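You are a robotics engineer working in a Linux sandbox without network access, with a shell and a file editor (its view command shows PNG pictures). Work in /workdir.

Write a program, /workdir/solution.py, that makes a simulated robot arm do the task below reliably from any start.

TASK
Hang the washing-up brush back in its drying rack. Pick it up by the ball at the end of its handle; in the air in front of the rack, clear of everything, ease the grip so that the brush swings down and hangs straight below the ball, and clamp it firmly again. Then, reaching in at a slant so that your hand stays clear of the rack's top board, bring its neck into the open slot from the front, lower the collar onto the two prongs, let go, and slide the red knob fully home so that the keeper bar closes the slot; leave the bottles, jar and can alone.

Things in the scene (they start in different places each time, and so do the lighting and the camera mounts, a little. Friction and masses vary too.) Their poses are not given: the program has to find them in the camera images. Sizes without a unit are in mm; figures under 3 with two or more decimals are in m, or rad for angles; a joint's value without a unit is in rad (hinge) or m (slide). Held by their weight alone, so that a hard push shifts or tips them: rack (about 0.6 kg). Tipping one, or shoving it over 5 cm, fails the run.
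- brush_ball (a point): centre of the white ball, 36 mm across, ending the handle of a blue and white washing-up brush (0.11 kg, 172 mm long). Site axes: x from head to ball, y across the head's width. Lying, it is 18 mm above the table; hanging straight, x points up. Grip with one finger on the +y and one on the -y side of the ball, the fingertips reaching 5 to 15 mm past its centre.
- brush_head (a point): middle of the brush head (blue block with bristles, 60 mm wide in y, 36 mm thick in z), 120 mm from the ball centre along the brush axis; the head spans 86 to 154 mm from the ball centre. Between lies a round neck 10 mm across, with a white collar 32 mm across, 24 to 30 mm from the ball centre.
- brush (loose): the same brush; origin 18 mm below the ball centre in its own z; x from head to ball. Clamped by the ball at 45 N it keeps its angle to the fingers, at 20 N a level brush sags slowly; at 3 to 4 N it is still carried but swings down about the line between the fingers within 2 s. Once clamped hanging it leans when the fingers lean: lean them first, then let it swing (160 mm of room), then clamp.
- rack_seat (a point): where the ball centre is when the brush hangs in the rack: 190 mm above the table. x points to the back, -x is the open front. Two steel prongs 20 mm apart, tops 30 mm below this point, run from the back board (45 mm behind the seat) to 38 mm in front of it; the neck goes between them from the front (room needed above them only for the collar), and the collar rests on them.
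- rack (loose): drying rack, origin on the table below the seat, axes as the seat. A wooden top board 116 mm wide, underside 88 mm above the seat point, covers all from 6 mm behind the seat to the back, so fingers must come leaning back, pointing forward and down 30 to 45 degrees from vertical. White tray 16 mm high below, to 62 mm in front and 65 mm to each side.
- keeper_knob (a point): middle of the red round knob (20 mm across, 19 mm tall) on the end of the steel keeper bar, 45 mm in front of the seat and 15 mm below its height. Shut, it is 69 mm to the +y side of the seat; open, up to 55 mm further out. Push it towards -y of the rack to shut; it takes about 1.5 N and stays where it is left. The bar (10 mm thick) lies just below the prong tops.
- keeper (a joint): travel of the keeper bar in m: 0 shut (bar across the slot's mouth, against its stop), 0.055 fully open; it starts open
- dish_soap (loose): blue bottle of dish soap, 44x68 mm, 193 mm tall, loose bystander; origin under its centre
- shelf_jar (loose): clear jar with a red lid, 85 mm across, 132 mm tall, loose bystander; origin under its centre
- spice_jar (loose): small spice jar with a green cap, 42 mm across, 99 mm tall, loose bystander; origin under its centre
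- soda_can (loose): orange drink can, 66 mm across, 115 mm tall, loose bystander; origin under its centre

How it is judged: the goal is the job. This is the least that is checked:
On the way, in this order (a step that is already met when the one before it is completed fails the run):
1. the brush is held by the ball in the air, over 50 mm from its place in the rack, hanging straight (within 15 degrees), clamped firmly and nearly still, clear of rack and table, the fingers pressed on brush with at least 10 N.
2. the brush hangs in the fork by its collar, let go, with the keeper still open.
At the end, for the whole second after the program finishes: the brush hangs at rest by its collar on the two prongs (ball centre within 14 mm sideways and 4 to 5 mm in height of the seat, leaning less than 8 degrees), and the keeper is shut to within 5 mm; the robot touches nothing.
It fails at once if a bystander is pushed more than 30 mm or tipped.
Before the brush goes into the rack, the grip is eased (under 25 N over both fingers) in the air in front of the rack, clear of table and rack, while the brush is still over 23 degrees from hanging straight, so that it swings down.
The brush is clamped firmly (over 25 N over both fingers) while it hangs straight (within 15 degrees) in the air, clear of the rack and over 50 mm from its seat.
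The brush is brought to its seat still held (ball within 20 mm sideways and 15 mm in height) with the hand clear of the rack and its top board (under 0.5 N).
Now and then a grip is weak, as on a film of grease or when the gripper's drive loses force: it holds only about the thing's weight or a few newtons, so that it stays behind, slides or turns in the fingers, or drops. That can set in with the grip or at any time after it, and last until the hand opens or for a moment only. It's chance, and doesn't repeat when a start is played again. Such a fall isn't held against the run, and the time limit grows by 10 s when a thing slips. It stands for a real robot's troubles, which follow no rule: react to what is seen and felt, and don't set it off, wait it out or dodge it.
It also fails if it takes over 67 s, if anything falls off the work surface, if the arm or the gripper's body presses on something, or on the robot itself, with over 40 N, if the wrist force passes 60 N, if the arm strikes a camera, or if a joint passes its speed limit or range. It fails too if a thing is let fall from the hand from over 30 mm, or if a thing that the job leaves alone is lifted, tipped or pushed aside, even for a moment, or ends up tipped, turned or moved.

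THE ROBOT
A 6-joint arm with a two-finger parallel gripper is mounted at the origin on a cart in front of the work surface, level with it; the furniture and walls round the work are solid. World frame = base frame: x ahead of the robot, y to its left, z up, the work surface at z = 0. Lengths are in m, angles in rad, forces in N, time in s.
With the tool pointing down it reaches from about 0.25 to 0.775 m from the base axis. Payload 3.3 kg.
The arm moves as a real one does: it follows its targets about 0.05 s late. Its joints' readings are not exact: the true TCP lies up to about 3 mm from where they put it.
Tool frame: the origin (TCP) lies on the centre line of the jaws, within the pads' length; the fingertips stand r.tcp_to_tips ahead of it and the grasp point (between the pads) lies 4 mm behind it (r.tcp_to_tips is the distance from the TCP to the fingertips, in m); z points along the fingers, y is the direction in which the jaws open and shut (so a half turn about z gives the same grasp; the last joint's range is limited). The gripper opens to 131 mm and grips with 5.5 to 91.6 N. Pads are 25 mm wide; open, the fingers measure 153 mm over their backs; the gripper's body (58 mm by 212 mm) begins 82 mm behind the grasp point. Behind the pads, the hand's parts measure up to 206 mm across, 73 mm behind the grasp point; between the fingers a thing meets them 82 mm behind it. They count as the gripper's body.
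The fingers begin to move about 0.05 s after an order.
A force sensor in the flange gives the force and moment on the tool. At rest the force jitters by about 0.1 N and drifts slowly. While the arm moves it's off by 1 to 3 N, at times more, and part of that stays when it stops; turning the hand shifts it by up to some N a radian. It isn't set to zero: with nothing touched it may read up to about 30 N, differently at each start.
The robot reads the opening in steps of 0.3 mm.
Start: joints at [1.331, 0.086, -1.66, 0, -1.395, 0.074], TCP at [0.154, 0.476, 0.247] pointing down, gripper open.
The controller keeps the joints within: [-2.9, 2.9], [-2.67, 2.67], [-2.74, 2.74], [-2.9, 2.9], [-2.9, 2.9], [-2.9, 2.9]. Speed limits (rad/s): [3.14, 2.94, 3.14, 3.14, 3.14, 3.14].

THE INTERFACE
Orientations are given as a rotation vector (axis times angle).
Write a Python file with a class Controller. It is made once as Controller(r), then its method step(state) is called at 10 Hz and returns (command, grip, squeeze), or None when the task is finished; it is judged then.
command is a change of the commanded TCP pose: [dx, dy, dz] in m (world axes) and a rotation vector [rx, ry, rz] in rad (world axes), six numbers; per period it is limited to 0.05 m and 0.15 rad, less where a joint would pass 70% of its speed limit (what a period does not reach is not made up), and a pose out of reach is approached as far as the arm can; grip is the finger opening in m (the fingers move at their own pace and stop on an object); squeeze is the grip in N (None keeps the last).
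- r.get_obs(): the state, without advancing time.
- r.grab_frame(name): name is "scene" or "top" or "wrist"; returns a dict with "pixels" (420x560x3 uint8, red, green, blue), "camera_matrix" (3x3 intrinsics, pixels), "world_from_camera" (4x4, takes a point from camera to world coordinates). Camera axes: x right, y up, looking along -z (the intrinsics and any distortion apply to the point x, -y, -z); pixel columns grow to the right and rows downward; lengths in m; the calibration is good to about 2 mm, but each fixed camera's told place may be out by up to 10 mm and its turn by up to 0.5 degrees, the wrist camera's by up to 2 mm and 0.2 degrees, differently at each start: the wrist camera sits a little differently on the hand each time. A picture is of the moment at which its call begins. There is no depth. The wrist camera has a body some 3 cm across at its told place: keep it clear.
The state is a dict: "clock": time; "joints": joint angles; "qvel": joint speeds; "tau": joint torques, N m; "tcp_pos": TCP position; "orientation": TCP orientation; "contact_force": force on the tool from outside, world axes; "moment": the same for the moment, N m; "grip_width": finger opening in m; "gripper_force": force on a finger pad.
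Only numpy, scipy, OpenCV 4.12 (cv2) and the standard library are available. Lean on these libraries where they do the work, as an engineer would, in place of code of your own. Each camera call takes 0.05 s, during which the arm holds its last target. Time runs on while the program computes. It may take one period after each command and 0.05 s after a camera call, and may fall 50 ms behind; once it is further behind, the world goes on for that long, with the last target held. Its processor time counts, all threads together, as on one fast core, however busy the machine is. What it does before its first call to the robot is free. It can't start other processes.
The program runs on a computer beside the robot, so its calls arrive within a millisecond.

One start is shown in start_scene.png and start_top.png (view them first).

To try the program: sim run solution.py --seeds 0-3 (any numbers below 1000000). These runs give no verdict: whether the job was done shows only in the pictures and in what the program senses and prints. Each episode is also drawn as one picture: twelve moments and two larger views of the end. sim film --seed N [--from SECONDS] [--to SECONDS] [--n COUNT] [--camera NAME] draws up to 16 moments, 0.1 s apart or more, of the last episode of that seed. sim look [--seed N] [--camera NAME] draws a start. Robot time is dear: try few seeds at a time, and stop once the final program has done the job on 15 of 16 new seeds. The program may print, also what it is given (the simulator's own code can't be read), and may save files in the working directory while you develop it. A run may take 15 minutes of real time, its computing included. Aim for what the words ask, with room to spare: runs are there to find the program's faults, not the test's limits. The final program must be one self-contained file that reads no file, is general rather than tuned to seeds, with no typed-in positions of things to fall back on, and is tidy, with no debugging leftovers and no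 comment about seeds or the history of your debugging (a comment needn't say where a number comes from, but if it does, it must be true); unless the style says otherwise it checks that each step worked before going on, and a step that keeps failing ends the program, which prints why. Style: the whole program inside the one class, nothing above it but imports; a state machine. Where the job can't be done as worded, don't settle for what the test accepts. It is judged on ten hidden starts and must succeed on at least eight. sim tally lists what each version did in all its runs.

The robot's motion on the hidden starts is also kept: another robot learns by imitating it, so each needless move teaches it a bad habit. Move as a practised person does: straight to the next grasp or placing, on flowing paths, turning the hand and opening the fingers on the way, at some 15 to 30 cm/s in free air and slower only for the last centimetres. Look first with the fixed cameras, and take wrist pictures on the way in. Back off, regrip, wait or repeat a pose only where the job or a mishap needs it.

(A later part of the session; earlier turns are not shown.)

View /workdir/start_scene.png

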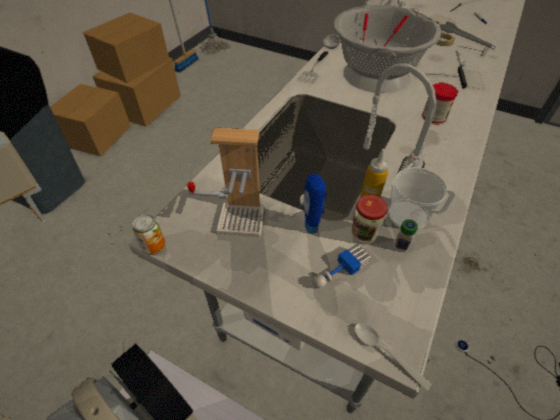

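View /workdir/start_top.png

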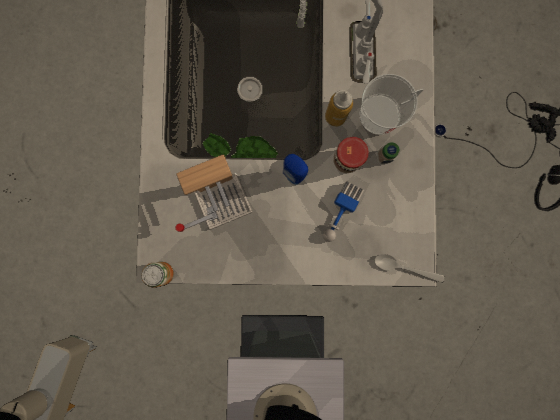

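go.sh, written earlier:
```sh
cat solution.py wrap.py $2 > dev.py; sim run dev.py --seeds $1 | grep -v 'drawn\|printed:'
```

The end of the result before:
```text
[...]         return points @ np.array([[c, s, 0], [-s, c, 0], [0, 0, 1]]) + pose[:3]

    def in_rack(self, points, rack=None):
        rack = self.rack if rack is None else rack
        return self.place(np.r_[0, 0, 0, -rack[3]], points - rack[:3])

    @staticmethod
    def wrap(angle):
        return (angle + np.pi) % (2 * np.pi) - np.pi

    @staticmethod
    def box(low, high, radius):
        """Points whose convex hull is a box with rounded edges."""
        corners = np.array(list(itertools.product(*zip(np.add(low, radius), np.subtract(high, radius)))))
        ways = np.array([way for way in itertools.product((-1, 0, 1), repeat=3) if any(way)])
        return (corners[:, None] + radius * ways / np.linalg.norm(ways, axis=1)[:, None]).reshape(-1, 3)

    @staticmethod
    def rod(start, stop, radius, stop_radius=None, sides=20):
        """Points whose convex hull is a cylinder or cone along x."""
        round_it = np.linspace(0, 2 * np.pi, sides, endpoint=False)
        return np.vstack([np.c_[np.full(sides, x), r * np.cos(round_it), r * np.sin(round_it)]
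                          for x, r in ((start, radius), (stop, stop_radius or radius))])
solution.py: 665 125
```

```bash
cd /workdir && cat -n solution.py | sed -n 1,420p
```

```bash
cd /workdir && cat -n solution.py | sed -n 420,900p; cat p.py; cat go.sh; sim tally
```

```text
     1	import itertools
     2	
     3	import cv2
     4	import numpy as np
     5	from scipy.interpolate import BPoly
     6	from scipy.optimize import least_squares
     7	from scipy.spatial.transform import Rotation
     8	
     9	
    10	class Controller:
    11	    """Hangs the washing-up brush in its rack and shuts the keeper.
    12	
    13	    A state machine: each state is a method that runs once per period and returns the name of
    14	    the next state, or nothing to stay.
    15	
    16	        look > reach > close > carry > swing > clamp (> straighten > clamp) > insert > lower
    17	             > release > check_seat > to_knob > pinch > slide > unpinch > withdraw > check_keeper
    18	
    19	    After a mishap:
    20	        dropped             lost (> stand_clear) > look
    21	        caught by prongs    search_slot > reach > close > insert
    22	        ball under rack     reach_head > take_head > pull_out > drop_head > stand_clear > look
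    23	        badly held          carry_back > let_hang > level_off > set_down > lost > look
    24	
    25	    A hand pose is (x, y, z, yaw, lean), where lean swings the fingers from pointing down towards
    26	    pointing forward. A thing's pose is (x, y, z, yaw). The rack's origin is on the table below
    27	    the seat; the brush's is the ball centre, with x running towards the head.
    28	    """
    29	
    30	    PERIOD = 0.1
    31	    TRIES = 4
    32	    HOLDING = ("carry", "swing", "clamp", "straighten", "insert", "lower",
    33	               "carry_back", "let_hang", "level_off", "set_down")
    34	
    35	    BALL_RADIUS = 0.018
    36	    BRUSH_LENGTH = 0.154
    37	    SEAT_HEIGHT = 0.19
    38	    KNOB_X, KNOB_SHUT_Y, KNOB_HEIGHT = -0.045, 0.069, 0.174
    39	
    40	    RACK_LEAN = 0.63
    41	    LEAN_RANGE = (np.radians(31), np.radians(43))
    42	    SWING_SPOT = (-0.21, -0.045, 0.192)         # rack frame; to the side where the keeper leaves room
    43	    BALL_IN_HAND = (0.002, 0.0, -0.003)         # tool frame; leaves room for creep in the swing
    44	    OPEN, ASTRIDE, SHUT = 0.066, 0.042, 0.01    # finger openings
    45	    FIRM, BRAKING, EASED = 55.0, 10.5, 5.5      # grip forces
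    46	    PRESS = 7.0                                 # downward force on the knob while it is slid
    47	
    48	    def __init__(self, r):
    49	        cv2.setNumThreads(1)
    50	        self.r = r
    51	        self.state, self.ticks = "look", 0
    52	        self.failures = {}
    53	        self.pose = self.home = self.rack = None
    54	        self.speed, self.lean = 0.0, self.RACK_LEAN
    55	        self.held = np.array(self.BALL_IN_HAND)
    56	        self.grip, self.squeeze = self.OPEN, self.FIRM
    57	        self.top_error, self.table = None, 0.0
    58	
    59	        # Convex solids, each with the colour map in which its outline shows.
    60	        self.brush_blue = [(self.box((0.086, -0.0294, -0.018), (0.119, 0.0294, 0.018), 0.004), "blue"),
    61	                           (self.rod(0.03, 0.076, 0.0047), "blue"),
    62	                           (self.rod(0.0165, 0.024, 0.0047), "blue")]
    63	        self.brush_cone = self.rod(0.076, 0.086, 0.005, 0.008)
    64	        self.collar = self.rod(0.024, 0.03, 0.016)
    65	        self.rack_parts = [(self.box((0.045, -0.0495, 0.0105), (0.056, 0.0495, 0.278), 0.001), "wood"),
    66	                           (self.box((0.0055, -0.058, 0.278), (0.0585, 0.058, 0.292), 0.003), "wood"),
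    67	                           (self.box((0.0385, -0.03, 0.1357), (0.046, 0.03, 0.163), 0.0015), "steel"),
    68	                           (self.box((-0.038, 0.01, 0.15), (0.042, 0.02, 0.16), 0.0015), "steel"),
    69	                           (self.box((-0.038, -0.02, 0.15), (0.042, -0.01, 0.16), 0.0015), "steel")]
    70	        # The ways the brush can come to rest: its turn, and the ball's height.
    71	        self.rests = {"flat": (Rotation.identity(), self.BALL_RADIUS),
    72	                      "on edge": (Rotation.from_euler("xy", [np.pi / 2, -0.14]), self.BALL_RADIUS),
    73	                      "upright": (Rotation.from_euler("y", np.pi / 2), self.BRUSH_LENGTH)}
    74	
    75	    def step(self, state):
    76	        self.obs = state
    77	        if self.pose is None:
    78	            self.resync()
    79	            self.home = self.pose.copy()
    80	        self.last, self.travelling = self.pose.copy(), False
    81	        if self.state in self.HOLDING and not self.ball_between_fingers():
    82	            following = self.retry("lost", "the brush slipped out of the fingers")
    83	        else:
    84	            following = getattr(self, self.state)()
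    85	        self.ticks += 1
    86	        if following:
    87	            self.state, self.ticks = following, 0
    88	        if self.state == "done":
    89	            return None
    90	        if not self.travelling:
    91	            self.speed = 0.0
    92	        turn = self.attitude(self.pose) * self.attitude(self.last).inv()
    93	        return np.r_[self.pose[:3] - self.last[:3], turn.as_rotvec()], self.grip, self.squeeze
    94	
    95	    def retry(self, state, why):
    96	        """Go to the given state after a failed check, or end if that check keeps failing."""
    97	        self.failures[why] = self.failures.get(why, 0) + 1
    98	        if self.failures[why] >= self.TRIES:
    99	            return self.give_up(f"{why} ({self.TRIES} times)")
   100	        print(f"{self.obs['clock']:.1f} s: {why}")
   101	        return state
   102	
   103	    @staticmethod
   104	    def give_up(why):
   105	        print(f"Stopped: {why}")
   106	        return "done"
   107	
   108	    # ---------------------------------------------------------------- states of the job
   109	
   110	    def look(self):
   111	        """Find the rack and the brush, and choose a grasp."""
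   112	        first = self.rack is None
   113	        for camera in ("top", "scene") if first else ("wrist", "top", "scene"):
   114	            frame = self.picture(camera)
   115	            if self.rack is None and not self.find_rack(frame):
   116	                continue
   117	            found = self.find_brush(frame, ["flat"] if first else self.rests)
   118	            if found:
   119	                self.brush, self.rest = found
   120	                self.seen_by = camera
   121	                if self.choose_grasp():
   122	                    return "reach"
   123	                if self.choose_head_grasp():
   124	                    return self.retry("reach_head", "the ball lies too near the rack")
   125	                return self.give_up("the brush lies where the hand cannot reach it safely")
   126	        if self.rack is None:
   127	            return self.retry("look", "the rack is not seen")
   128	        return self.retry("stand_clear", "the brush is not seen")
   129	
   130	    def reach(self):
   131	        """Sweep to the ball and come in along the fingers, correcting from wrist pictures."""
   132	        if self.ticks == 0:
   133	            self.grip, self.squeeze = self.OPEN, self.FIRM
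   134	            self.start = self.pose.copy()
   135	            distance = np.linalg.norm(self.grasp()[:3] - self.pose[:3])
   136	            self.arc = min(0.16, 0.7 * distance)
   137	            self.start[2] = max(self.start[2], self.brush[2] + self.arc)
   138	            self.marks = [mark for mark in (0.15, 0.06) if mark < distance or self.seen_by != "wrist"]
   139	            if self.rest == "hung":
   140	                self.marks = []
   141	        elif self.passed_mark():
   142	            self.refine_brush(self.picture("wrist"))
   143	            if not self.marks and self.seen_by != "wrist":
   144	                return self.retry("look", "the brush is not where it was seen")
   145	        grasp = self.grasp()
   146	        if self.follow([self.start, self.backed(grasp, 1.3 * self.arc), self.backed(grasp, self.arc), grasp], 0.3):
   147	            return "close"
   148	
   149	    def close(self):
   150	        self.grip = self.SHUT
   151	        if self.clamped():
   152	            self.held = np.array(self.BALL_IN_HAND)
   153	            return "insert" if self.rest == "hung" else "carry"
   154	        if self.ticks > 7:
   155	            return self.retry("lost", "the fingers did not get a firm hold of the ball")
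   156	
   157	    def carry(self):
   158	        """Lift the brush and bring it in front of the rack, leaning the fingers on the way."""
   159	        if self.ticks == 0:
   160	            self.lean = self.RACK_LEAN
   161	            self.lifted = self.backed(self.pose, max(0.15 - self.pose[2], 0.04))
   162	        if self.follow([self.lifted, self.ball_at(*self.SWING_SPOT)], 0.25, landing=0.04):
   163	            return "swing"
   164	
   165	    def swing(self):
   166	        """Ease the grip, at first only so far that it brakes the swing, until the brush hangs still."""
   167	        if self.ticks == 0:
   168	            angle = self.hang_angle(self.picture("wrist"))
   169	            if self.head_behind:
   170	                as_picked = angle is None or angle < np.radians(-25)
   171	            else:
   172	                as_picked = angle is not None and angle > np.radians(30)
   173	            if not (as_picked and self.clamped()):
   174	                return self.retry("carry_back", "the brush turned in a weak grip")
   175	            self.squeeze, self.glimpses = self.BRAKING, []
   176	        elif self.ticks >= 9:
   177	            self.squeeze = self.EASED
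   178	            if self.ticks >= 11 and self.is_still():
   179	                self.squeeze = self.FIRM
   180	                return "clamp"
   181	            if self.ticks > 35:
   182	                return self.retry("carry_back", "the brush did not come to rest")
   183	
   184	    def clamp(self):
   185	        """Check that the brush is clamped and plumb, and see where the ball has crept to."""
   186	        if self.ticks < 3:
   187	            return None
   188	        if not self.clamped():
   189	            return self.retry("carry_back", "the grip stayed weak") if self.ticks > 4 else None
   190	        self.resync()
   191	        frame = self.picture("wrist")
   192	        self.see_held_ball(frame)
   193	        angle = self.hang_angle(frame)
   194	        if angle is not None:
   195	            # Friction stops the swing some degrees off plumb; leaning the clamped brush takes that out.
   196	            self.lean = np.clip(self.pose[4] - angle, *self.LEAN_RANGE)
   197	            if abs(angle) > np.radians(10) and abs(self.lean - self.pose[4]) > 0.04:
   198	                return "straighten"
   199	            if abs(angle) < np.radians(13):
   200	                return "insert"
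   201	        return self.retry("carry_back", "the brush does not hang straight")
   202	
   203	    def straighten(self):
   204	        if self.follow([self.ball_at(*self.SWING_SPOT)], 0.15, landing=0.06):
   205	            return "clamp"
   206	
   207	    def insert(self):
   208	        """Bring the neck into the slot with the collar above the prongs, sinking towards the seat."""
   209	        if self.ticks == 0:
   210	            self.located = self.rest == "hung"
   211	            self.marks = [] if self.located else [0.175, 0.115]
   212	            self.entry = self.in_rack(self.held_ball())[0]
   213	            self.loads, self.moments = [], []
   214	        elif self.passed_mark() or not (self.marks or self.located):
   215	            frame = self.picture("wrist")
   216	            self.see_held_ball(frame)
   217	            if self.see_rack(frame, (8, 3) if self.located else (24, 9, 3)):
   218	                self.located = True
   219	                self.see_knob(frame)
   220	            elif not (self.marks or self.located):
   221	                return self.retry(None, "the prongs are not seen")
   222	        elif self.ticks > 8 and self.left < 0.006 and self.collar_touches():
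   223	            return "release"
   224	        self.loads.append(self.obs["contact_force"])
   225	        self.moments.append(self.obs["moment"])
   226	        if np.linalg.norm(self.loads[-1] - np.median(self.loads, axis=0)) > 12:
   227	            return self.retry("carry_back", "the brush met something on the way in")
   228	        above = self.SEAT_HEIGHT + 0.015
   229	        guides = [self.ball_at(share * self.entry, 0, above) for share in (0.8, 0.55, 0, 0)]
   230	        guides.append(self.ball_at(0, 0, self.SEAT_HEIGHT + 0.003))
   231	        if self.follow(guides, 0.16, landing=0.015):
   232	            return "lower"
   233	
   234	    def lower(self):
   235	        """Sink until the prongs take the brush's weight."""
   236	        if self.collar_touches() or self.in_rack(self.held_ball())[2] < self.SEAT_HEIGHT - 0.008:
   237	            return "release"
   238	        self.pose[2] -= 0.0012
   239	
   240	    def release(self):
   241	        self.grip = 0.058
   242	        if self.ticks == 0:
   243	            self.pose[2] = self.obs["tcp_pos"][2]
   244	        if self.obs["grip_width"] > 0.05:
   245	            return "check_seat"
   246	        if self.ticks > 10:
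   247	            return self.give_up("the fingers do not open")
   248	
   249	    def check_seat(self):
   250	        """With the fingers open round it, see whether the brush hangs at the seat."""
   251	        frame = self.picture("wrist")
   252	        self.see_rack(frame, (12, 5, 3), keep_height=True)
   253	        ball = self.find_hung_ball(frame, [0])
   254	        if ball is not None and np.linalg.norm(self.in_rack(ball)[:2]) < 0.008:
   255	            return "to_knob"
   256	        return self.retry("search_slot", "the brush is not seen at the seat")
   257	
   258	    def to_knob(self):
   259	        """Back off the ball, cross over to the knob and come down astride it."""
   260	        if self.ticks == 0:
   261	            self.lean = self.RACK_LEAN
   262	            at_ball = self.in_rack(self.pose[:3])[1] < 0.03
   263	            self.lifted = self.backed(self.pose, 0.055 if at_ball else 0)
   264	        elif self.left < 0.06:
   265	            self.grip = self.ASTRIDE
   266	        astride = self.at_knob(self.knob_y)
   267	        above = self.backed(astride, 0.06)
   268	        if self.follow([self.lifted, self.lifted, above, above, astride], 0.2):
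   269	            return "pinch"
   270	
   271	    def pinch(self):
   272	        self.grip, self.squeeze = self.SHUT, self.EASED
   273	        if 0.016 < self.obs["grip_width"] < 0.023 and self.obs["gripper_force"] > 2:
   274	            return "slide"
   275	        if self.ticks > 7:
   276	            print(f"{self.obs['clock']:.1f} s: the fingers missed the knob")
   277	            return "withdraw"
   278	
   279	    def slide(self):
   280	        """Slide the knob home.
   281	
   282	        The rack is so light that a bare push moves it instead of the keeper. So the knob is
   283	        pinched lightly and the pads wipe down it all the way: their friction presses the rack
   284	        onto the table with a force that is limited by the pinch.
   285	        """
   286	        force = Rotation.from_euler("z", -self.rack[3]).apply(self.obs["contact_force"])
   287	        if self.ticks == 0:
   288	            self.start, self.rack_before = self.pose.copy(), self.rack.copy()
   289	            self.loads, self.wiped = [], 0.0
   290	            travel = self.knob_y - self.KNOB_SHUT_Y
   291	            self.marks = [0.6 * travel] if travel > 0.02 else []
   292	        elif self.passed_mark():
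   293	            seen = self.see_rack(self.picture("wrist"), (24, 9, 3), keep_height=True)
   294	            if not seen or np.linalg.norm(self.rack[:2] - self.rack_before[:2]) > 0.008:
   295	                return "unpinch"
   296	        elif self.ticks > 4:
   297	            to_go = self.in_rack(self.obs["tcp_pos"])[1] - self.held[1] - self.KNOB_SHUT_Y
   298	            at_stop = force[1] - np.median(self.loads[-4:], axis=0)[1] > 2.5
   299	            pressed = self.ticks < 7 or max(load[2] for load in self.loads[-3:]) - self.loads[0][2] > 1.5
   300	            if to_go < (0.003 if at_stop else 0.0003) or not pressed:
   301	                return "unpinch"
   302	        self.loads.append(force)
   303	        pressing = force[2] - self.loads[0][2]
   304	        self.wiped = np.clip(self.wiped + min(1.3e-4 * (self.PRESS - pressing), 0.0008), 0, 0.008)
   305	        home = self.at_knob(self.KNOB_SHUT_Y - 0.004)       # aimed past the stop, as the loaded arm falls short
   306	        home[2:] = self.start[2:]
   307	        waiting = self.ticks < 5 and pressing < 0.5 * self.PRESS and self.speed == 0
   308	        arrived = self.follow([home], 0 if waiting else min(0.07, self.speed + 0.025), landing=0.006)
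   309	        # The wrist gives way forwards under the load, so the wipe is aimed a little backwards.
   310	        self.pose[:3] -= Rotation.from_euler("z", self.rack[3]).apply([0.6 * self.wiped, 0, self.wiped])
   311	        if arrived:
   312	            return "unpinch"
   313	
   314	    def unpinch(self):
   315	        if self.ticks > 0:
   316	            self.grip = self.ASTRIDE
   317	        if self.obs["grip_width"] > self.ASTRIDE - 0.01 or self.ticks > 10:
   318	            return "withdraw"
   319	
   320	    def withdraw(self):
   321	        if self.ticks == 0:
   322	            self.grip = self.ASTRIDE
   323	            self.lifted = self.backed(self.pose, 0.05)
   324	        if self.follow([self.lifted], 0.2, landing=0.05):
   325	            return "check_keeper"
   326	
   327	    def check_keeper(self):
   328	        frame = self.picture("wrist")
   329	        if not (self.see_rack(frame, (24, 9, 3), keep_height=True) and self.see_knob(frame)):
   330	            return self.retry("check_keeper", "the knob is not seen")
   331	        if self.knob_y - self.KNOB_SHUT_Y > 0.0022:
   332	            return self.retry("to_knob", "the keeper is not fully home")
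   333	        if self.find_hung_ball(frame, [0]) is None:
   334	            return self.give_up("the keeper is shut, but the brush is not seen at its seat")
   335	        print("The brush hangs in the rack and the keeper is shut.")
   336	        return "done"
   337	
   338	    # ---------------------------------------------------------------- states after a mishap
   339	
   340	    def lost(self):
   341	        """Open the hand and let the brush come to rest."""
   342	        if self.ticks == 0:
   343	            self.grip, self.glimpses = self.OPEN, []
   344	        if self.ticks < 4 or not (self.is_still() or self.ticks > 16):
   345	            return None
   346	        x, y, z = self.in_rack(self.obs["tcp_pos"])
   347	        return "search_slot" if x > -0.07 and abs(y) < 0.03 and z > self.SEAT_HEIGHT - 0.02 else "look"
   348	
   349	    def search_slot(self):
   350	        """Back off until the whole slot is in view, and take the brush again if the prongs caught it."""
   351	        self.grip = self.OPEN
   352	        if not self.follow([self.hand_at(-0.05, 0, self.SEAT_HEIGHT + 0.03)], 0.15):
   353	            return None
   354	        frame = self.picture("wrist")
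   355	        self.see_rack(frame, (24, 9, 3), keep_height=True)
   356	        ball = self.find_hung_ball(frame, np.arange(-0.04, 0.02, 0.012))
   357	        if ball is None or abs(self.in_rack(ball)[2] - self.SEAT_HEIGHT) > 0.006:
   358	            return "stand_clear"
   359	        self.brush, self.rest, self.seen_by = np.r_[ball, self.rack[3]], "hung", "wrist"
   360	        self.grasp_turn, self.grasp_lean = 0.0, self.lean
   361	        return "reach"
   362	
   363	    def stand_clear(self):
   364	        """Give the cameras a free view: first back from the rack and up, then aside to the start."""
   365	        if self.ticks == 0:
   366	            self.grip = self.OPEN
   367	            self.lifted = self.backed(self.pose, 0.08)
   368	            lookout = self.hand_at(-0.27, -0.04, 0.28)
   369	            lookout[4] = 0.3
   370	            self.goal = self.home if self.failures.get("the brush is not seen", 0) > 1 else lookout
   371	        if self.follow([self.lifted, self.goal], 0.3, landing=0.05):
   372	            return "look"
   373	
   374	    def reach_head(self):
   375	        """Come down astride the head of a brush whose ball is out of reach."""
   376	        if self.ticks == 0:
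   377	            self.grip, self.squeeze = 0.1, self.FIRM
   378	        if self.follow([self.backed(self.goal, 0.14), self.backed(self.goal, 0.1), self.goal], 0.25):
   379	            return "take_head"
   380	
   381	    def take_head(self):
   382	        self.grip = self.SHUT
   383	        if self.obs["gripper_force"] > 0.6 * self.FIRM and self.obs["grip_width"] > 0.03:
   384	            return "pull_out"
   385	        if self.ticks > 8:
   386	            return self.retry("lost", "the fingers missed the brush's head")
   387	
   388	    def pull_out(self):
   389	        """Draw the brush away from the rack, low over the table, and lay it at the place it came from."""
   390	        if self.ticks == 0:
   391	            self.start = self.pose.copy()
   392	        lift = np.array([0, 0, 0.018, 0, 0])
   393	        back = np.r_[self.place(np.r_[0, 0, 0, self.rack[3]], np.array([-0.12, 0, 0])), 0, 0]
   394	        goal = np.r_[self.free_spot - [0.06, 0], self.start[2] + 0.002, 0, self.start[4]]
   395	        if self.follow([self.start + lift, self.start + back + lift, goal + lift, goal], 0.2):
   396	            return "drop_head"
   397	
   398	    def drop_head(self):
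   399	        self.grip = 0.1
   400	        if self.obs["grip_width"] > 0.09 or self.ticks > 10:
   401	            return "stand_clear"
   402	
   403	    def carry_back(self):
   404	        """Take a badly held brush to the free place it came from, to stand it there for a new grip."""
   405	        if self.ticks == 0:
   406	            self.squeeze = self.FIRM
   407	            self.lifted = self.ball_at(*self.SWING_SPOT)
   408	            self.goal = np.r_[self.free_spot, self.BRUSH_LENGTH + 0.022, self.rack[3], 0.0]
   409	        if self.follow([self.lifted, self.goal], 0.2, landing=0.03):
   410	            return "let_hang"
   411	
   412	    def let_hang(self):
   413	        """Let the brush hang just above the table, and see how far off plumb it stops."""
   414	        if self.ticks == 0:
   415	            self.squeeze, self.glimpses = self.EASED, []
   416	        elif self.is_still() or self.ticks > 20:
   417	            self.squeeze = self.FIRM
   418	            frame = self.picture("wrist")
   419	            self.see_held_ball(frame)
   420	            self.goal[4] -= np.clip(self.hang_angle(frame) or 0, -0.25, 0.25)
```

```text
   420	            self.goal[4] -= np.clip(self.hang_angle(frame) or 0, -0.25, 0.25)
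   421	            self.goal[2] = self.table + self.BRUSH_LENGTH + 0.006 + self.obs["tcp_pos"][2] - self.held_ball()[2]
   422	            return "level_off"
   423	
   424	    def level_off(self):
   425	        if self.follow([self.goal], 0.1):
   426	            return "set_down"
   427	
   428	    def set_down(self):
   429	        """Stand the brush on its head."""
   430	        if self.ticks == 0:
   431	            self.unloaded = self.obs["contact_force"][2]
   432	        if self.obs["contact_force"][2] - self.unloaded > 2.5 or self.pose[2] < self.goal[2] - 0.014:
   433	            return "lost"
   434	        self.pose[2] -= 0.001
   435	
   436	    # ---------------------------------------------------------------- the hand
   437	
   438	    def ball_between_fingers(self):
   439	        return 0.031 < self.obs["grip_width"] < 0.039
   440	
   441	    def clamped(self):
   442	        return self.ball_between_fingers() and self.obs["gripper_force"] > 0.6 * self.FIRM
   443	
   444	    def collar_touches(self):
   445	        """A push from below on the leaning hand shows far more clearly in the moment than in the force."""
   446	        change = self.obs["moment"] - np.median(self.moments[-5:], axis=0)
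   447	        return Rotation.from_euler("z", -self.rack[3]).apply(change)[1] < -0.17
   448	
   449	    def is_still(self):
   450	        """Take one more picture; true when the brush by the hand looks the same in the last three."""
   451	        self.glimpses.append(self.blue_by_hand(self.picture("wrist"))[0])
   452	        recent = self.glimpses[-3:]
   453	        return len(recent) == 3 and all(np.count_nonzero(glimpse ^ recent[0]) < 300 for glimpse in recent)
   454	
   455	    def held_ball(self):
   456	        return self.obs["tcp_pos"] + Rotation.from_rotvec(self.obs["orientation"]).apply(self.held)
   457	
   458	    def grasp(self):
   459	        pose = np.r_[self.brush[:3], self.brush[3] + self.grasp_turn, self.grasp_lean]
   460	        pose[:3] -= self.attitude(pose).apply(self.BALL_IN_HAND)
   461	        if self.rest in ("flat", "on edge") and self.grasp_lean > 0.3:
   462	            pose = self.backed(pose, 0.003)     # keeps the corners of the leaning fingertips off the table
   463	        return pose
   464	
   465	    def choose_grasp(self):
   466	        """Choose the hand's turn and lean: jaws across the brush, and the hand clear of the rack."""
   467	        bearing = np.arctan2(self.brush[1], self.brush[0])
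   468	        self.brush[3] = bearing + self.wrap(self.brush[3] - bearing)
   469	        off = self.brush[3] - bearing
   470	        for turn in sorted((0.0, -np.pi * np.sign(off)), key=lambda t: abs(off + t)):
   471	            if abs(off + turn) > 2.2:
   472	                continue
   473	            self.head_behind = turn != 0 and self.rest != "upright"
   474	            # An upright brush is taken with upright fingers, so that it has a way to swing once they lean.
   475	            for lean in (-0.1,) if self.rest == "upright" else (0.45,) if self.head_behind else (0.2, 0.45):
   476	                self.grasp_turn, self.grasp_lean = turn, lean
   477	                if self.has_room(self.grasp()):
   478	                    return True
   479	        return False
   480	
   481	    def choose_head_grasp(self):
   482	        """Choose a grasp across the head of a brush that lies with its ball towards the rack."""
   483	        yaw = self.rack[3] + self.wrap(self.brush[3] + np.pi - self.rack[3])
   484	        head = self.place(self.brush, np.array([0.104, 0, 0.003]))
   485	        for lean in (0.2, 0.35, 0.5):
   486	            self.goal = np.r_[head, yaw, lean]
   487	            if self.rest != "upright" and abs(yaw - self.rack[3]) < 1.2 and self.has_room(self.goal):
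   488	                return True
   489	        return False
   490	
   491	    def has_room(self, grasp):
   492	        return min(self.clearance(self.backed(grasp, back)) for back in (0, 0.04, 0.08)) > 0.01
   493	
   494	    def clearance(self, pose):
   495	        """Least distance from the gripper's body and the wrist camera to the rack."""
   496	        body = list(itertools.product((-0.029, 0.029), np.linspace(-0.106, 0.106, 12), (-0.077, -0.12, -0.16)))
   497	        camera = list(itertools.product((0.064, 0.094), (0.002, 0.032), (-0.162, -0.192)))
   498	        points = self.in_rack(pose[:3] + self.attitude(pose).apply(body + camera))
   499	        blocks = [((0.006, -0.065, 0.0), (0.06, 0.065, 0.29)), ((-0.056, -0.03, 0.14), (0.006, 0.136, 0.185))]
   500	        return min(np.linalg.norm(points - np.clip(points, low, high), axis=1).min() for low, high in blocks)
   501	
   502	    # ---------------------------------------------------------------- motion
   503	
   504	    def follow(self, guides, cruise, landing=0.02):
   505	        """Move one period along the Bezier curve from the state's first pose through the guides.
   506	
   507	        The guides may change on the way; changes are blended in. True on arrival.
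   508	        """
   509	        if self.ticks == 0:
   510	            self.route, self.along = np.vstack([self.pose, guides]), 0.0
   511	        self.route[1:] += 0.6 * (guides - self.route[1:])
   512	        curve = BPoly(self.route[:, None], [0, 1])
   513	        knots = np.linspace(0, 1, 200)
   514	        run = np.r_[0, np.cumsum(np.linalg.norm(np.diff(curve(knots), axis=0) * [1, 1, 1, 0.25, 0.25], axis=1))]
   515	        gone = np.interp(self.along, knots, run)
   516	        self.speed = min(self.speed + 0.5 * self.PERIOD, cruise, landing + 2.2 * (run[-1] - gone))
   517	        gone += self.speed * self.PERIOD
   518	        self.along, self.left = np.interp(gone, run, knots), run[-1] - gone
   519	        self.pose, self.travelling = curve(self.along), True
   520	        return self.left <= 0
   521	
   522	    def passed_mark(self):
   523	        """True once for each of the marks, which are distances from the end of the route."""
   524	        if self.marks and self.left < self.marks[0]:
   525	            self.marks.pop(0)
   526	            return True
   527	        return False
   528	
   529	    def resync(self):
   530	        """With the arm at rest, count further moves from its measured pose."""
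   531	        _, pitch, yaw = Rotation.from_rotvec(self.obs["orientation"]).as_euler("xyz")
   532	        self.pose = np.r_[self.obs["tcp_pos"], yaw, -pitch]
   533	        self.last = self.pose.copy()
   534	
   535	    def hand_at(self, x, y, z):
   536	        """The leaning hand pose that has the TCP at a point of the rack frame."""
   537	        return np.r_[self.place(self.rack, np.array([x, y, z])), self.rack[3], self.lean]
   538	
   539	    def ball_at(self, x, y, z):
   540	        """The leaning hand pose that has the held ball at a point of the rack frame."""
   541	        pose = self.hand_at(x, y, z)
   542	        pose[:3] -= self.attitude(pose).apply(self.held)
   543	        return pose
   544	
   545	    def at_knob(self, y):
   546	        """The hand pose astride the knob; the held ball has shown where the camera sees the jaws' middle."""
   547	        return self.hand_at(self.KNOB_X + 0.002, y + self.held[1], self.KNOB_HEIGHT + 0.011)
   548	
   549	    def backed(self, pose, distance):
   550	        return pose - np.r_[self.attitude(pose).apply([0, 0, distance]), 0, 0]
   551	
   552	    @staticmethod
   553	    def attitude(pose):
   554	        return Rotation.from_euler("xyz", [np.pi, -pose[4], pose[3]])
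   555	
   556	    # ---------------------------------------------------------------- seeing the rack
   557	
   558	    def find_rack(self, frame):
   559	        """Locate the rack roughly by its top board, with the knob telling front from back."""
   560	        knobs = [self.onto_level(frame, blob, self.KNOB_HEIGHT + 0.008).mean(0)
   561	                 for blob in self.blobs(frame["red"] > 0.2, 15)]
   562	        boards = []
   563	        for level in (0.14, 0.18, 0.22, 0.27):
   564	            mask = ((frame["wood"] > level) & (frame["rgb"][..., 0] > 0.9)).astype(np.uint8)
   565	            for blob in self.blobs(cv2.morphologyEx(mask, cv2.MORPH_OPEN, np.ones((3, 3))), 500):
   566	                centre, size, angle = cv2.minAreaRect(self.onto_level(frame, blob, 0.29)[:, :2].astype(np.float32))
   567	                misfit = abs(min(size) - 0.053) + abs(max(size) - 0.115)
   568	                boards.append((misfit, centre, np.radians(angle + 90 * (size[0] > size[1]))))
   569	        for misfit, centre, angle in sorted(boards):
   570	            for yaw, knob in itertools.product((self.wrap(angle), self.wrap(angle + np.pi)), knobs):
   571	                rack = np.r_[self.place(np.r_[centre, 0, yaw], np.array([-0.032, 0, 0])), yaw]
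   572	                x, y, _ = self.in_rack(knob, rack)
   573	                if misfit < 0.025 and abs(x - self.KNOB_X) < 0.02 and 0.055 < y < 0.14:
   574	                    self.rack, self.knob_y = rack, y
   575	                    return True
   576	        return False
   577	
   578	    def see_rack(self, frame, reaches, keep_height=False):
   579	        """Refine the rack's pose from the outlines of its boards, plate and prongs."""
   580	        spread = [0.005, 0.005, 1e-5 if keep_height else 0.001, 0.01]
   581	        rack, share = self.fit(frame, self.rack_parts, self.place, self.rack, spread, reaches)
   582	        if share > 0.3:
   583	            self.rack = rack
   584	        return share > 0.3
   585	
   586	    def see_knob(self, frame):
   587	        for blob in self.blobs(frame["red"] > 0.2, 500):
   588	            x, y, _ = self.in_rack(self.onto_level(frame, blob.mean(0)[None], self.rack[2] + self.KNOB_HEIGHT)[0])
   589	            if abs(x - self.KNOB_X) < 0.008 and 0.055 < y < 0.14 and blob[:, 0].min() > 0:
   590	                self.knob_y = y
   591	                return True
   592	        return False
   593	
   594	    # ---------------------------------------------------------------- seeing the brush
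   595	
   596	    def find_brush(self, frame, rests, near=None):
   597	        """The pose and way of resting that best explain a blue patch, or None."""
   598	        best, best_match = None, 0.72
   599	        for blob, rest in itertools.product(self.blobs(frame["is_blue"], 80), rests):
   600	            height = self.table + self.rests[rest][1]
   601	            points = self.onto_level(frame, blob, 0.06 if rest == "upright" else 0.025)
   602	            middle = points.mean(0)
   603	            spokes = points - middle
   604	            way = -spokes[np.argmax(np.linalg.norm(spokes, axis=1))]
   605	            if np.linalg.norm(way) > 0.11 or (near is not None and np.linalg.norm(middle[:2] - near[:2]) > 0.14):
   606	                continue
   607	            if rest == "upright":
   608	                guess = np.r_[middle[:2], height, self.block_yaw(spokes)]
   609	            else:
   610	                guess = np.r_[(middle - 0.093 * way / np.linalg.norm(way))[:2], height, np.arctan2(way[1], way[0])]
   611	            pose, match = self.fit_brush(frame, rest, guess, (10, 4, 2))
   612	            if match > best_match:
   613	                best, best_match = (pose, rest), match
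   614	        return best
   615	
   616	    @staticmethod
   617	    def block_yaw(spokes):
   618	        _, size, angle = cv2.minAreaRect(spokes[:, :2].astype(np.float32))
   619	        return np.radians(angle + 90 * (size[0] > size[1]))
   620	
   621	    def fit_brush(self, frame, rest, guess, reaches):
   622	        """Fit the brush's pose; also gives a match from 0 to 1 of its outline and its blue area."""
   623	        turn = self.rests[rest][0]
   624	        parts = [(turn.apply(solid), tint) for solid, tint in self.brush_blue[:1 if rest == "upright" else 3]]
   625	        pose, share = self.fit(frame, parts, self.place, guess, [0.02, 0.02, 0.0007, 0.3], reaches)
   626	        expected = self.draw_blue(frame, pose[:3], Rotation.from_euler("z", pose[3]) * turn)
   627	        x, y, w, h = cv2.boundingRect(expected.astype(np.uint8))
   628	        window = np.s_[max(y - h // 3, 0):y + h + h // 3, max(x - w // 3, 0):x + w + w // 3]
   629	        return pose, np.sqrt(share * self.overlap(expected[window], frame["is_blue"][window]))
   630	
   631	    def refine_brush(self, frame):
   632	        """Correct the brush's pose from a wrist picture taken on the way in."""
   633	        pose, match = self.fit_brush(frame, self.rest, self.brush, (10, 4, 2)) if self.seen_by == "wrist" else (None, 0)
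   634	        if match < 0.75:
   635	            found = self.find_brush(frame, [self.rest], near=self.brush)
   636	            pose = found[0] if found else None
   637	        if pose is None or self.head_behind or self.rest == "upright":
   638	            start = self.brush if pose is None else pose
   639	            ball = self.find_ball(frame, [start[:3]])
   640	            pose = pose if ball is None else np.r_[ball, start[3]]
   641	        if pose is None:
   642	            return
   643	        if self.top_error is None:
   644	            # The top camera's error shows at the brush, and is much the same at the rack.
   645	            self.top_error = (pose[:3] - self.brush[:3]) * [1, 1, 0] * (self.seen_by == "top")
   646	            self.rack[:3] += self.top_error
   647	            self.table = pose[2] - self.BALL_RADIUS
   648	            self.free_spot = pose[:2] + 0.03 * np.array([np.cos(pose[3]), np.sin(pose[3])])
   649	        pose[3] = self.brush[3] + self.wrap(2 * (pose[3] - self.brush[3])) / 2
   650	        self.brush, self.seen_by = pose, "wrist"
   651	
   652	    def find_ball(self, frame, guesses):
   653	        """The ball's centre from its outline, searched for some 8 mm round each guess; or None."""
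   654	        eye = frame["world_from_camera"][:3, 3]
   655	        shifts = np.mgrid[-16:17, -16:17].reshape(2, -1).T
   656	        candidates = []
   657	        for guess in guesses:
   658	            depth = self.BALL_RADIUS ** 2 / np.linalg.norm(guess - eye)
   659	            rim = self.rod(depth, depth, np.sqrt(self.BALL_RADIUS ** 2 - depth ** 2), sides=48)[:48]
   660	            rim = Rotation.align_vectors([eye - guess], [[1, 0, 0]])[0].apply(rim)
   661	            centre, ring = self.project(frame, guess[None]), self.project(frame, guess + rim)
   662	            normals = (ring - centre) / np.linalg.norm(ring - centre, axis=1)[:, None]
   663	            inner, outer = (self.sample(frame["rgb"], shifts[:, None] + ring + side * normals) for side in (-1, 1))
   664	            contrast = np.sqrt(np.minimum(np.linalg.norm(outer - inner, axis=2), 0.6)).sum(1)
   665	            candidates.append((contrast.max(), self.onto_level(frame, centre + shifts[contrast.argmax()], guess[2])[0], rim))
   666	        _, guess, rim = max(candidates, key=lambda candidate: candidate[0])
   667	        ball, share = self.fit(frame, [(rim, "rgb")], np.add, guess, [0.005, 0.005, 0.001], (2, 2))
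   668	        return ball if share > 0.35 else None
   669	
   670	    def find_hung_ball(self, frame, places):
   671	        """The ball of a brush that hangs on the prongs near one of the places along the slot; or None."""
   672	        return self.find_ball(frame, self.place(self.rack, np.array([(x, 0, self.SEAT_HEIGHT) for x in places])))
   673	
   674	    def see_held_ball(self, frame):
   675	        """Update where the ball sits in the hand; it can only have crept downwards."""
   676	        hand = Rotation.from_rotvec(self.obs["orientation"])
   677	        picked = self.obs["tcp_pos"] + hand.apply(self.BALL_IN_HAND)
   678	        ball = self.find_ball(frame, picked - np.outer(np.arange(-0.001, 0.012, 0.003), [0, 0, 1]))
   679	        if ball is not None:
   680	            held = hand.inv().apply(ball - self.obs["tcp_pos"])
   681	            if abs(held[1]) < 0.004 and np.linalg.norm(held) < 0.012:
   682	                self.held = held
   683	
   684	    def blue_by_hand(self, frame):
   685	        """The blue pixels in the band of a wrist picture in which a held brush swings, and that band."""
   686	        columns = np.arange(frame["clear"].shape[1])
   687	        band = abs(columns - self.project(frame, self.obs["tcp_pos"][None])[0, 0] - 10) < 70
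   688	        return frame["is_blue"] & band, band
   689	
   690	    def hang_angle(self, frame):
   691	        """How far the held brush is swung forward from plumb; None when the hand hides it."""
   692	        seen, band = self.blue_by_hand(frame)
   693	        if seen.sum() < 60:
   694	            return None
   695	        angles = np.radians(np.r_[-27:15:1.5, 16:40:4, 40:140:10])
   696	        turns = Rotation.from_euler("yz", [(np.pi / 2 - angle, self.pose[3]) for angle in angles])
   697	        matches = [self.overlap(self.draw_blue(frame, self.held_ball(), turn) & band, seen) for turn in turns]
   698	        return angles[np.argmax(matches)] if max(matches) > 0.25 else None
   699	
   700	    def draw_blue(self, frame, ball, turn):
   701	        """The pixels in which the brush would look blue."""
   702	        eye = frame["world_from_camera"][:3, 3]
   703	        canvas = np.zeros(frame["clear"].shape, np.uint8)
   704	        solids = [solid for solid, _ in self.brush_blue] + [self.brush_cone, self.collar]
   705	        head_is_nearer = turn.apply([1, 0, 0]) @ (eye - ball) > 0.06
   706	        for solid in solids[:-1]:
   707	            self.fill(canvas, frame, ball + turn.apply(solid), 1)
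   708	        self.fill(canvas, frame, ball + turn.apply(self.collar), 0)
   709	        if not head_is_nearer:
   710	            pose = frame["world_from_camera"]
   711	            radius = frame["camera_matrix"][0, 0] * self.BALL_RADIUS / ((eye - ball) @ pose[:3, 2])
   712	            cv2.circle(canvas, self.project(frame, ball[None])[0].round().astype(int), int(abs(radius) + 0.5), 0, -1)
   713	        return canvas.view(bool) & frame["clear"]
   714	
   715	    # ---------------------------------------------------------------- pictures and model fitting
   716	
   717	    def picture(self, camera):
   718	        """A frame with its colour maps and the mask of the pixels that the hand leaves clear."""
   719	        frame = dict(self.r.grab_frame(camera))
   720	        if camera == "top" and self.top_error is not None:
   721	            frame["world_from_camera"] = frame["world_from_camera"].copy()
   722	            frame["world_from_camera"][:3, 3] += self.top_error
   723	        rgb = cv2.GaussianBlur(frame["pixels"].astype(np.float32), (0, 0), 0.7)
   724	        rgb /= np.median(rgb[:320:8, ::8], axis=(0, 1)).mean()
   725	        r, g, b = cv2.split(rgb)
   726	        clear = np.ones(r.shape, np.uint8)
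   727	        if camera == "wrist":
   728	            hand, half = Rotation.from_rotvec(self.obs["orientation"]), self.obs["grip_width"] / 2
   729	            for low, high in (((-0.0125, half, -0.08), (0.0125, half + 0.011, 0.008)),
   730	                              ((-0.0125, -half - 0.011, -0.08), (0.0125, -half, 0.008)),
   731	                              ((-0.029, -0.106, -0.12), (0.029, 0.106, -0.095))):
   732	                self.fill(clear, frame, self.obs["tcp_pos"] + hand.apply(list(itertools.product(*zip(low, high)))), 0)
   733	        clear = clear.view(bool)
   734	        wood = np.clip((r - b) / (r + b + 0.1), 0, 0.45)
   735	        frame.update(rgb=rgb, wood=wood, steel=-wood, blue=b - r, red=(r - g - abs(g - b)) / (r + g + 0.1), clear=clear,
   736	                     is_blue=(b - r > 0.12 * (r + g + b + 0.1)) & clear)
   737	        return frame
   738	
   739	    def fit(self, frame, parts, place, guess, spread, reaches):
   740	        """Adjust a pose until the parts' outlines lie on edges in the picture.
   741	
   742	        Edges are searched for within each of the reaches (pixels) in turn; spread says how far the
   743	        guess is trusted. Gives the pose and the share of the outline that found its edge.
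   744	        """
   745	        pose = np.array(guess, float)
   746	        for reach in reaches:
   747	            found = [self.edges(frame, solid, place(pose, solid), tint, reach) for solid, tint in parts]
   748	            points, normals, pixels = (np.vstack([part[i] for part in found]) for i in range(3))
   749	            if len(points) < 10:
   750	                return pose, 0.0
   751	
   752	            def misfit(trial):
   753	                gaps = np.sum((self.project(frame, place(trial, points)) - pixels) * normals, axis=1)
   754	                return np.r_[gaps, (trial - guess) / spread]
   755	
   756	            result = least_squares(misfit, pose, loss="soft_l1" if reach > 5 else "cauchy", f_scale=0.7,
   757	                                   x_scale=spread, max_nfev=8)
   758	            pose = result.x
   759	        return pose, np.sum(abs(result.fun[:len(points)]) < 1) / sum(part[3] for part in found)
   760	
   761	    def edges(self, frame, solid, placed, tint, reach):
   762	        """Search across a convex solid's outline for the steepest fall of its colour.
   763	
   764	        Gives the model points that found an edge, the outward normals, the edge pixels and the
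   765	        number of points that lie in the picture.
   766	        """
   767	        corners = self.project(frame, placed)
   768	        ring = cv2.convexHull(corners.astype(np.float32), returnPoints=False).ravel()
   769	        ring = np.r_[ring, ring[0]]
   770	        sides = np.diff(corners[ring], axis=0)
   771	        length = np.linalg.norm(sides, axis=1) + 1e-9
   772	        run = np.r_[0, np.cumsum(length)]
   773	        at = np.linspace(0, run[-1], int(np.clip(run[-1] / 4, 12, 200)), endpoint=False)
   774	        side = np.searchsorted(run, at, "right") - 1
   775	        first, second = ring[side], ring[side + 1]
   776	        share = ((at - run[side]) / length[side])[:, None]
   777	        points = solid[first] * (1 - share) + solid[second] * share
   778	        pixels = self.project(frame, placed[first] * (1 - share) + placed[second] * share)
   779	        normals = sides[side][:, ::-1] * [1, -1] / length[side, None]
   780	
   781	        steps = np.arange(-reach - 2, reach + 3)
   782	        profile = self.sample(frame[tint], pixels[:, None] + normals[:, None] * steps[:, None])
   783	        fall = profile[:, :-2] - profile[:, 2:]
   784	        if fall.ndim == 3:
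   785	            fall = np.linalg.norm(fall, axis=2)
   786	        best = 1 + np.argmax(fall[:, 1:-1], axis=1)
   787	        before, peak, after = (fall[np.arange(len(at)), best + i] for i in (-1, 0, 1))
   788	        offset = steps[best + 1] + 0.5 * (after - before) / np.maximum(2 * peak - before - after, 1e-6)
   789	        inside = np.all((pixels > 2) & (pixels < np.array(frame["clear"].shape[::-1]) - 3), axis=1)
   790	        found = inside & (peak > 0.07) & (peak >= before) & (peak >= after)
   791	        return points[found], normals[found], (pixels + normals * offset[:, None])[found], inside.sum()
   792	
   793	    @staticmethod
   794	    def sample(image, pixels):
   795	        return cv2.remap(image, pixels.astype(np.float32), None, cv2.INTER_LINEAR, borderMode=cv2.BORDER_REPLICATE)
   796	
   797	    def fill(self, canvas, frame, points, value):
   798	        outline = cv2.convexHull(np.clip(self.project(frame, points), -5000, 5000).astype(np.float32))
   799	        cv2.fillConvexPoly(canvas, (outline * 16).round().astype(np.int32), value, shift=4)
   800	
   801	    @staticmethod
   802	    def overlap(one, other):
   803	        return np.count_nonzero(one & other) / max(np.count_nonzero(one | other), 1)
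   804	
   805	    @staticmethod
   806	    def blobs(mask, least):
   807	        count, labels, stats, _ = cv2.connectedComponentsWithStats(mask.astype(np.uint8))
   808	        return [cv2.findNonZero((labels == i).view(np.uint8))[:, 0]
   809	                for i in range(1, count) if stats[i, cv2.CC_STAT_AREA] >= least]
   810	
   811	    # ---------------------------------------------------------------- geometry
   812	
   813	    @staticmethod
   814	    def project(frame, points):
   815	        pose, k = frame["world_from_camera"], frame["camera_matrix"]
   816	        seen = (points - pose[:3, 3]) @ pose[:3, :3] * [1, -1, -1]
   817	        return seen[:, :2] / seen[:, 2:] * k.diagonal()[:2] + k[:2, 2]
   818	
   819	    @staticmethod
   820	    def onto_level(frame, pixels, height):
   821	        pose, k = frame["world_from_camera"], frame["camera_matrix"]
   822	        rays = np.c_[(pixels - k[:2, 2]) / k.diagonal()[:2], np.ones(len(pixels))] * [1, -1, -1] @ pose[:3, :3].T
   823	        return pose[:3, 3] + rays * (height - pose[2, 3]) / rays[:, 2:]
   824	
   825	    @staticmethod
   826	    def place(pose, points):
   827	        """World coordinates of points given in the frame of a thing's pose."""
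   828	        c, s = np.cos(pose[3]), np.sin(pose[3])
   829	        return points @ np.array([[c, s, 0], [-s, c, 0], [0, 0, 1]]) + pose[:3]
   830	
   831	    def in_rack(self, points, rack=None):
   832	        rack = self.rack if rack is None else rack
   833	        return self.place(np.r_[0, 0, 0, -rack[3]], points - rack[:3])
   834	
   835	    @staticmethod
   836	    def wrap(angle):
   837	        return (angle + np.pi) % (2 * np.pi) - np.pi
   838	
   839	    @staticmethod
   840	    def box(low, high, radius):
   841	        """Points whose convex hull is a box with rounded edges."""
   842	        corners = np.array(list(itertools.product(*zip(np.add(low, radius), np.subtract(high, radius)))))
   843	        ways = np.array([way for way in itertools.product((-1, 0, 1), repeat=3) if any(way)])
   844	        return (corners[:, None] + radius * ways / np.linalg.norm(ways, axis=1)[:, None]).reshape(-1, 3)
   845	
   846	    @staticmethod
   847	    def rod(start, stop, radius, stop_radius=None, sides=20):
   848	        """Points whose convex hull is a cylinder or cone along x."""
   849	        round_it = np.linspace(0, 2 * np.pi, sides, endpoint=False)
   850	        return np.vstack([np.c_[np.full(sides, x), r * np.cos(round_it), r * np.sin(round_it)]
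   851	                          for x, r in ((start, radius), (stop, stop_radius or radius))])
def sub(*pairs,fn='solution.py'):
    s=open(fn).read()
    for a,b in zip(pairs[::2],pairs[1::2]):
        assert s.count(a)==1,(s.count(a),a)
        s=s.replace(a,b)
    open(fn,'w').write(s)
def between(a,b,new,fn='solution.py'):
    s=open(fn).read();i=s.index(a);j=s.index(b,i);open(fn,'w').write(s[:i]+new+s[j:])
cat solution.py wrap.py $2 > dev.py; sim run dev.py --seeds $1 | grep -v 'drawn\|printed:'
versions 1-10: 33 runs
version 11, dev.py: 1 runs, on seeds 12; peak wrist force 4 N, highest fall 96 mm, largest shift of a thing to be left alone 0 mm
version 12, dev.py: 8 runs, on seeds 13-20; peak wrist force 13 N, highest fall 4 mm, largest shift of a thing to be left alone 0 mm
version 13, dev.py: 1 runs, on seeds 14; peak wrist force 8 N, highest fall 0 mm, largest shift of a thing to be left alone 0 mm
version 14, dev.py: 2 runs, on seeds 13-14; peak wrist force 11 N, highest fall 0 mm, largest shift of a thing to be left alone 0 mm
version 15, dev.py: 1 runs, on seeds 12; peak wrist force 12 N, highest fall 88 mm, largest shift of a thing to be left alone 0 mm
version 16, dev.py: 1 runs, on seeds 21; peak wrist force 4 N, highest fall 4 mm, largest shift of a thing to be left alone 0 mm
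version 17, dev.py: 1 runs, on seeds 22; peak wrist force 11 N, highest fall 0 mm, largest shift of a thing to be left alone 0 mm
version 18, dev.py: 1 runs, on seeds 21; peak wrist force 12 N, highest fall 5 mm, largest shift of a thing to be left alone 0 mm
version 19, dev.py: 1 runs, on seeds 23; peak wrist force 12 N, highest fall 0 mm, largest shift of a thing to be left alone 0 mm
version 20, dev.py: 1 runs, on seeds 24; peak wrist force 4 N, highest fall 947 mm, largest shift of a thing to be left alone 0 mm
version 21, dev.py: 1 runs, on seeds 25; peak wrist force 12 N, highest fall 30 mm, largest shift of a thing to be left alone 0 mm
version 22, dev.py: 4 runs, on seeds 26-29; peak wrist force 12 N, highest fall 0 mm, largest shift of a thing to be left alone 0 mm
The program as it stands hasn't run.
```

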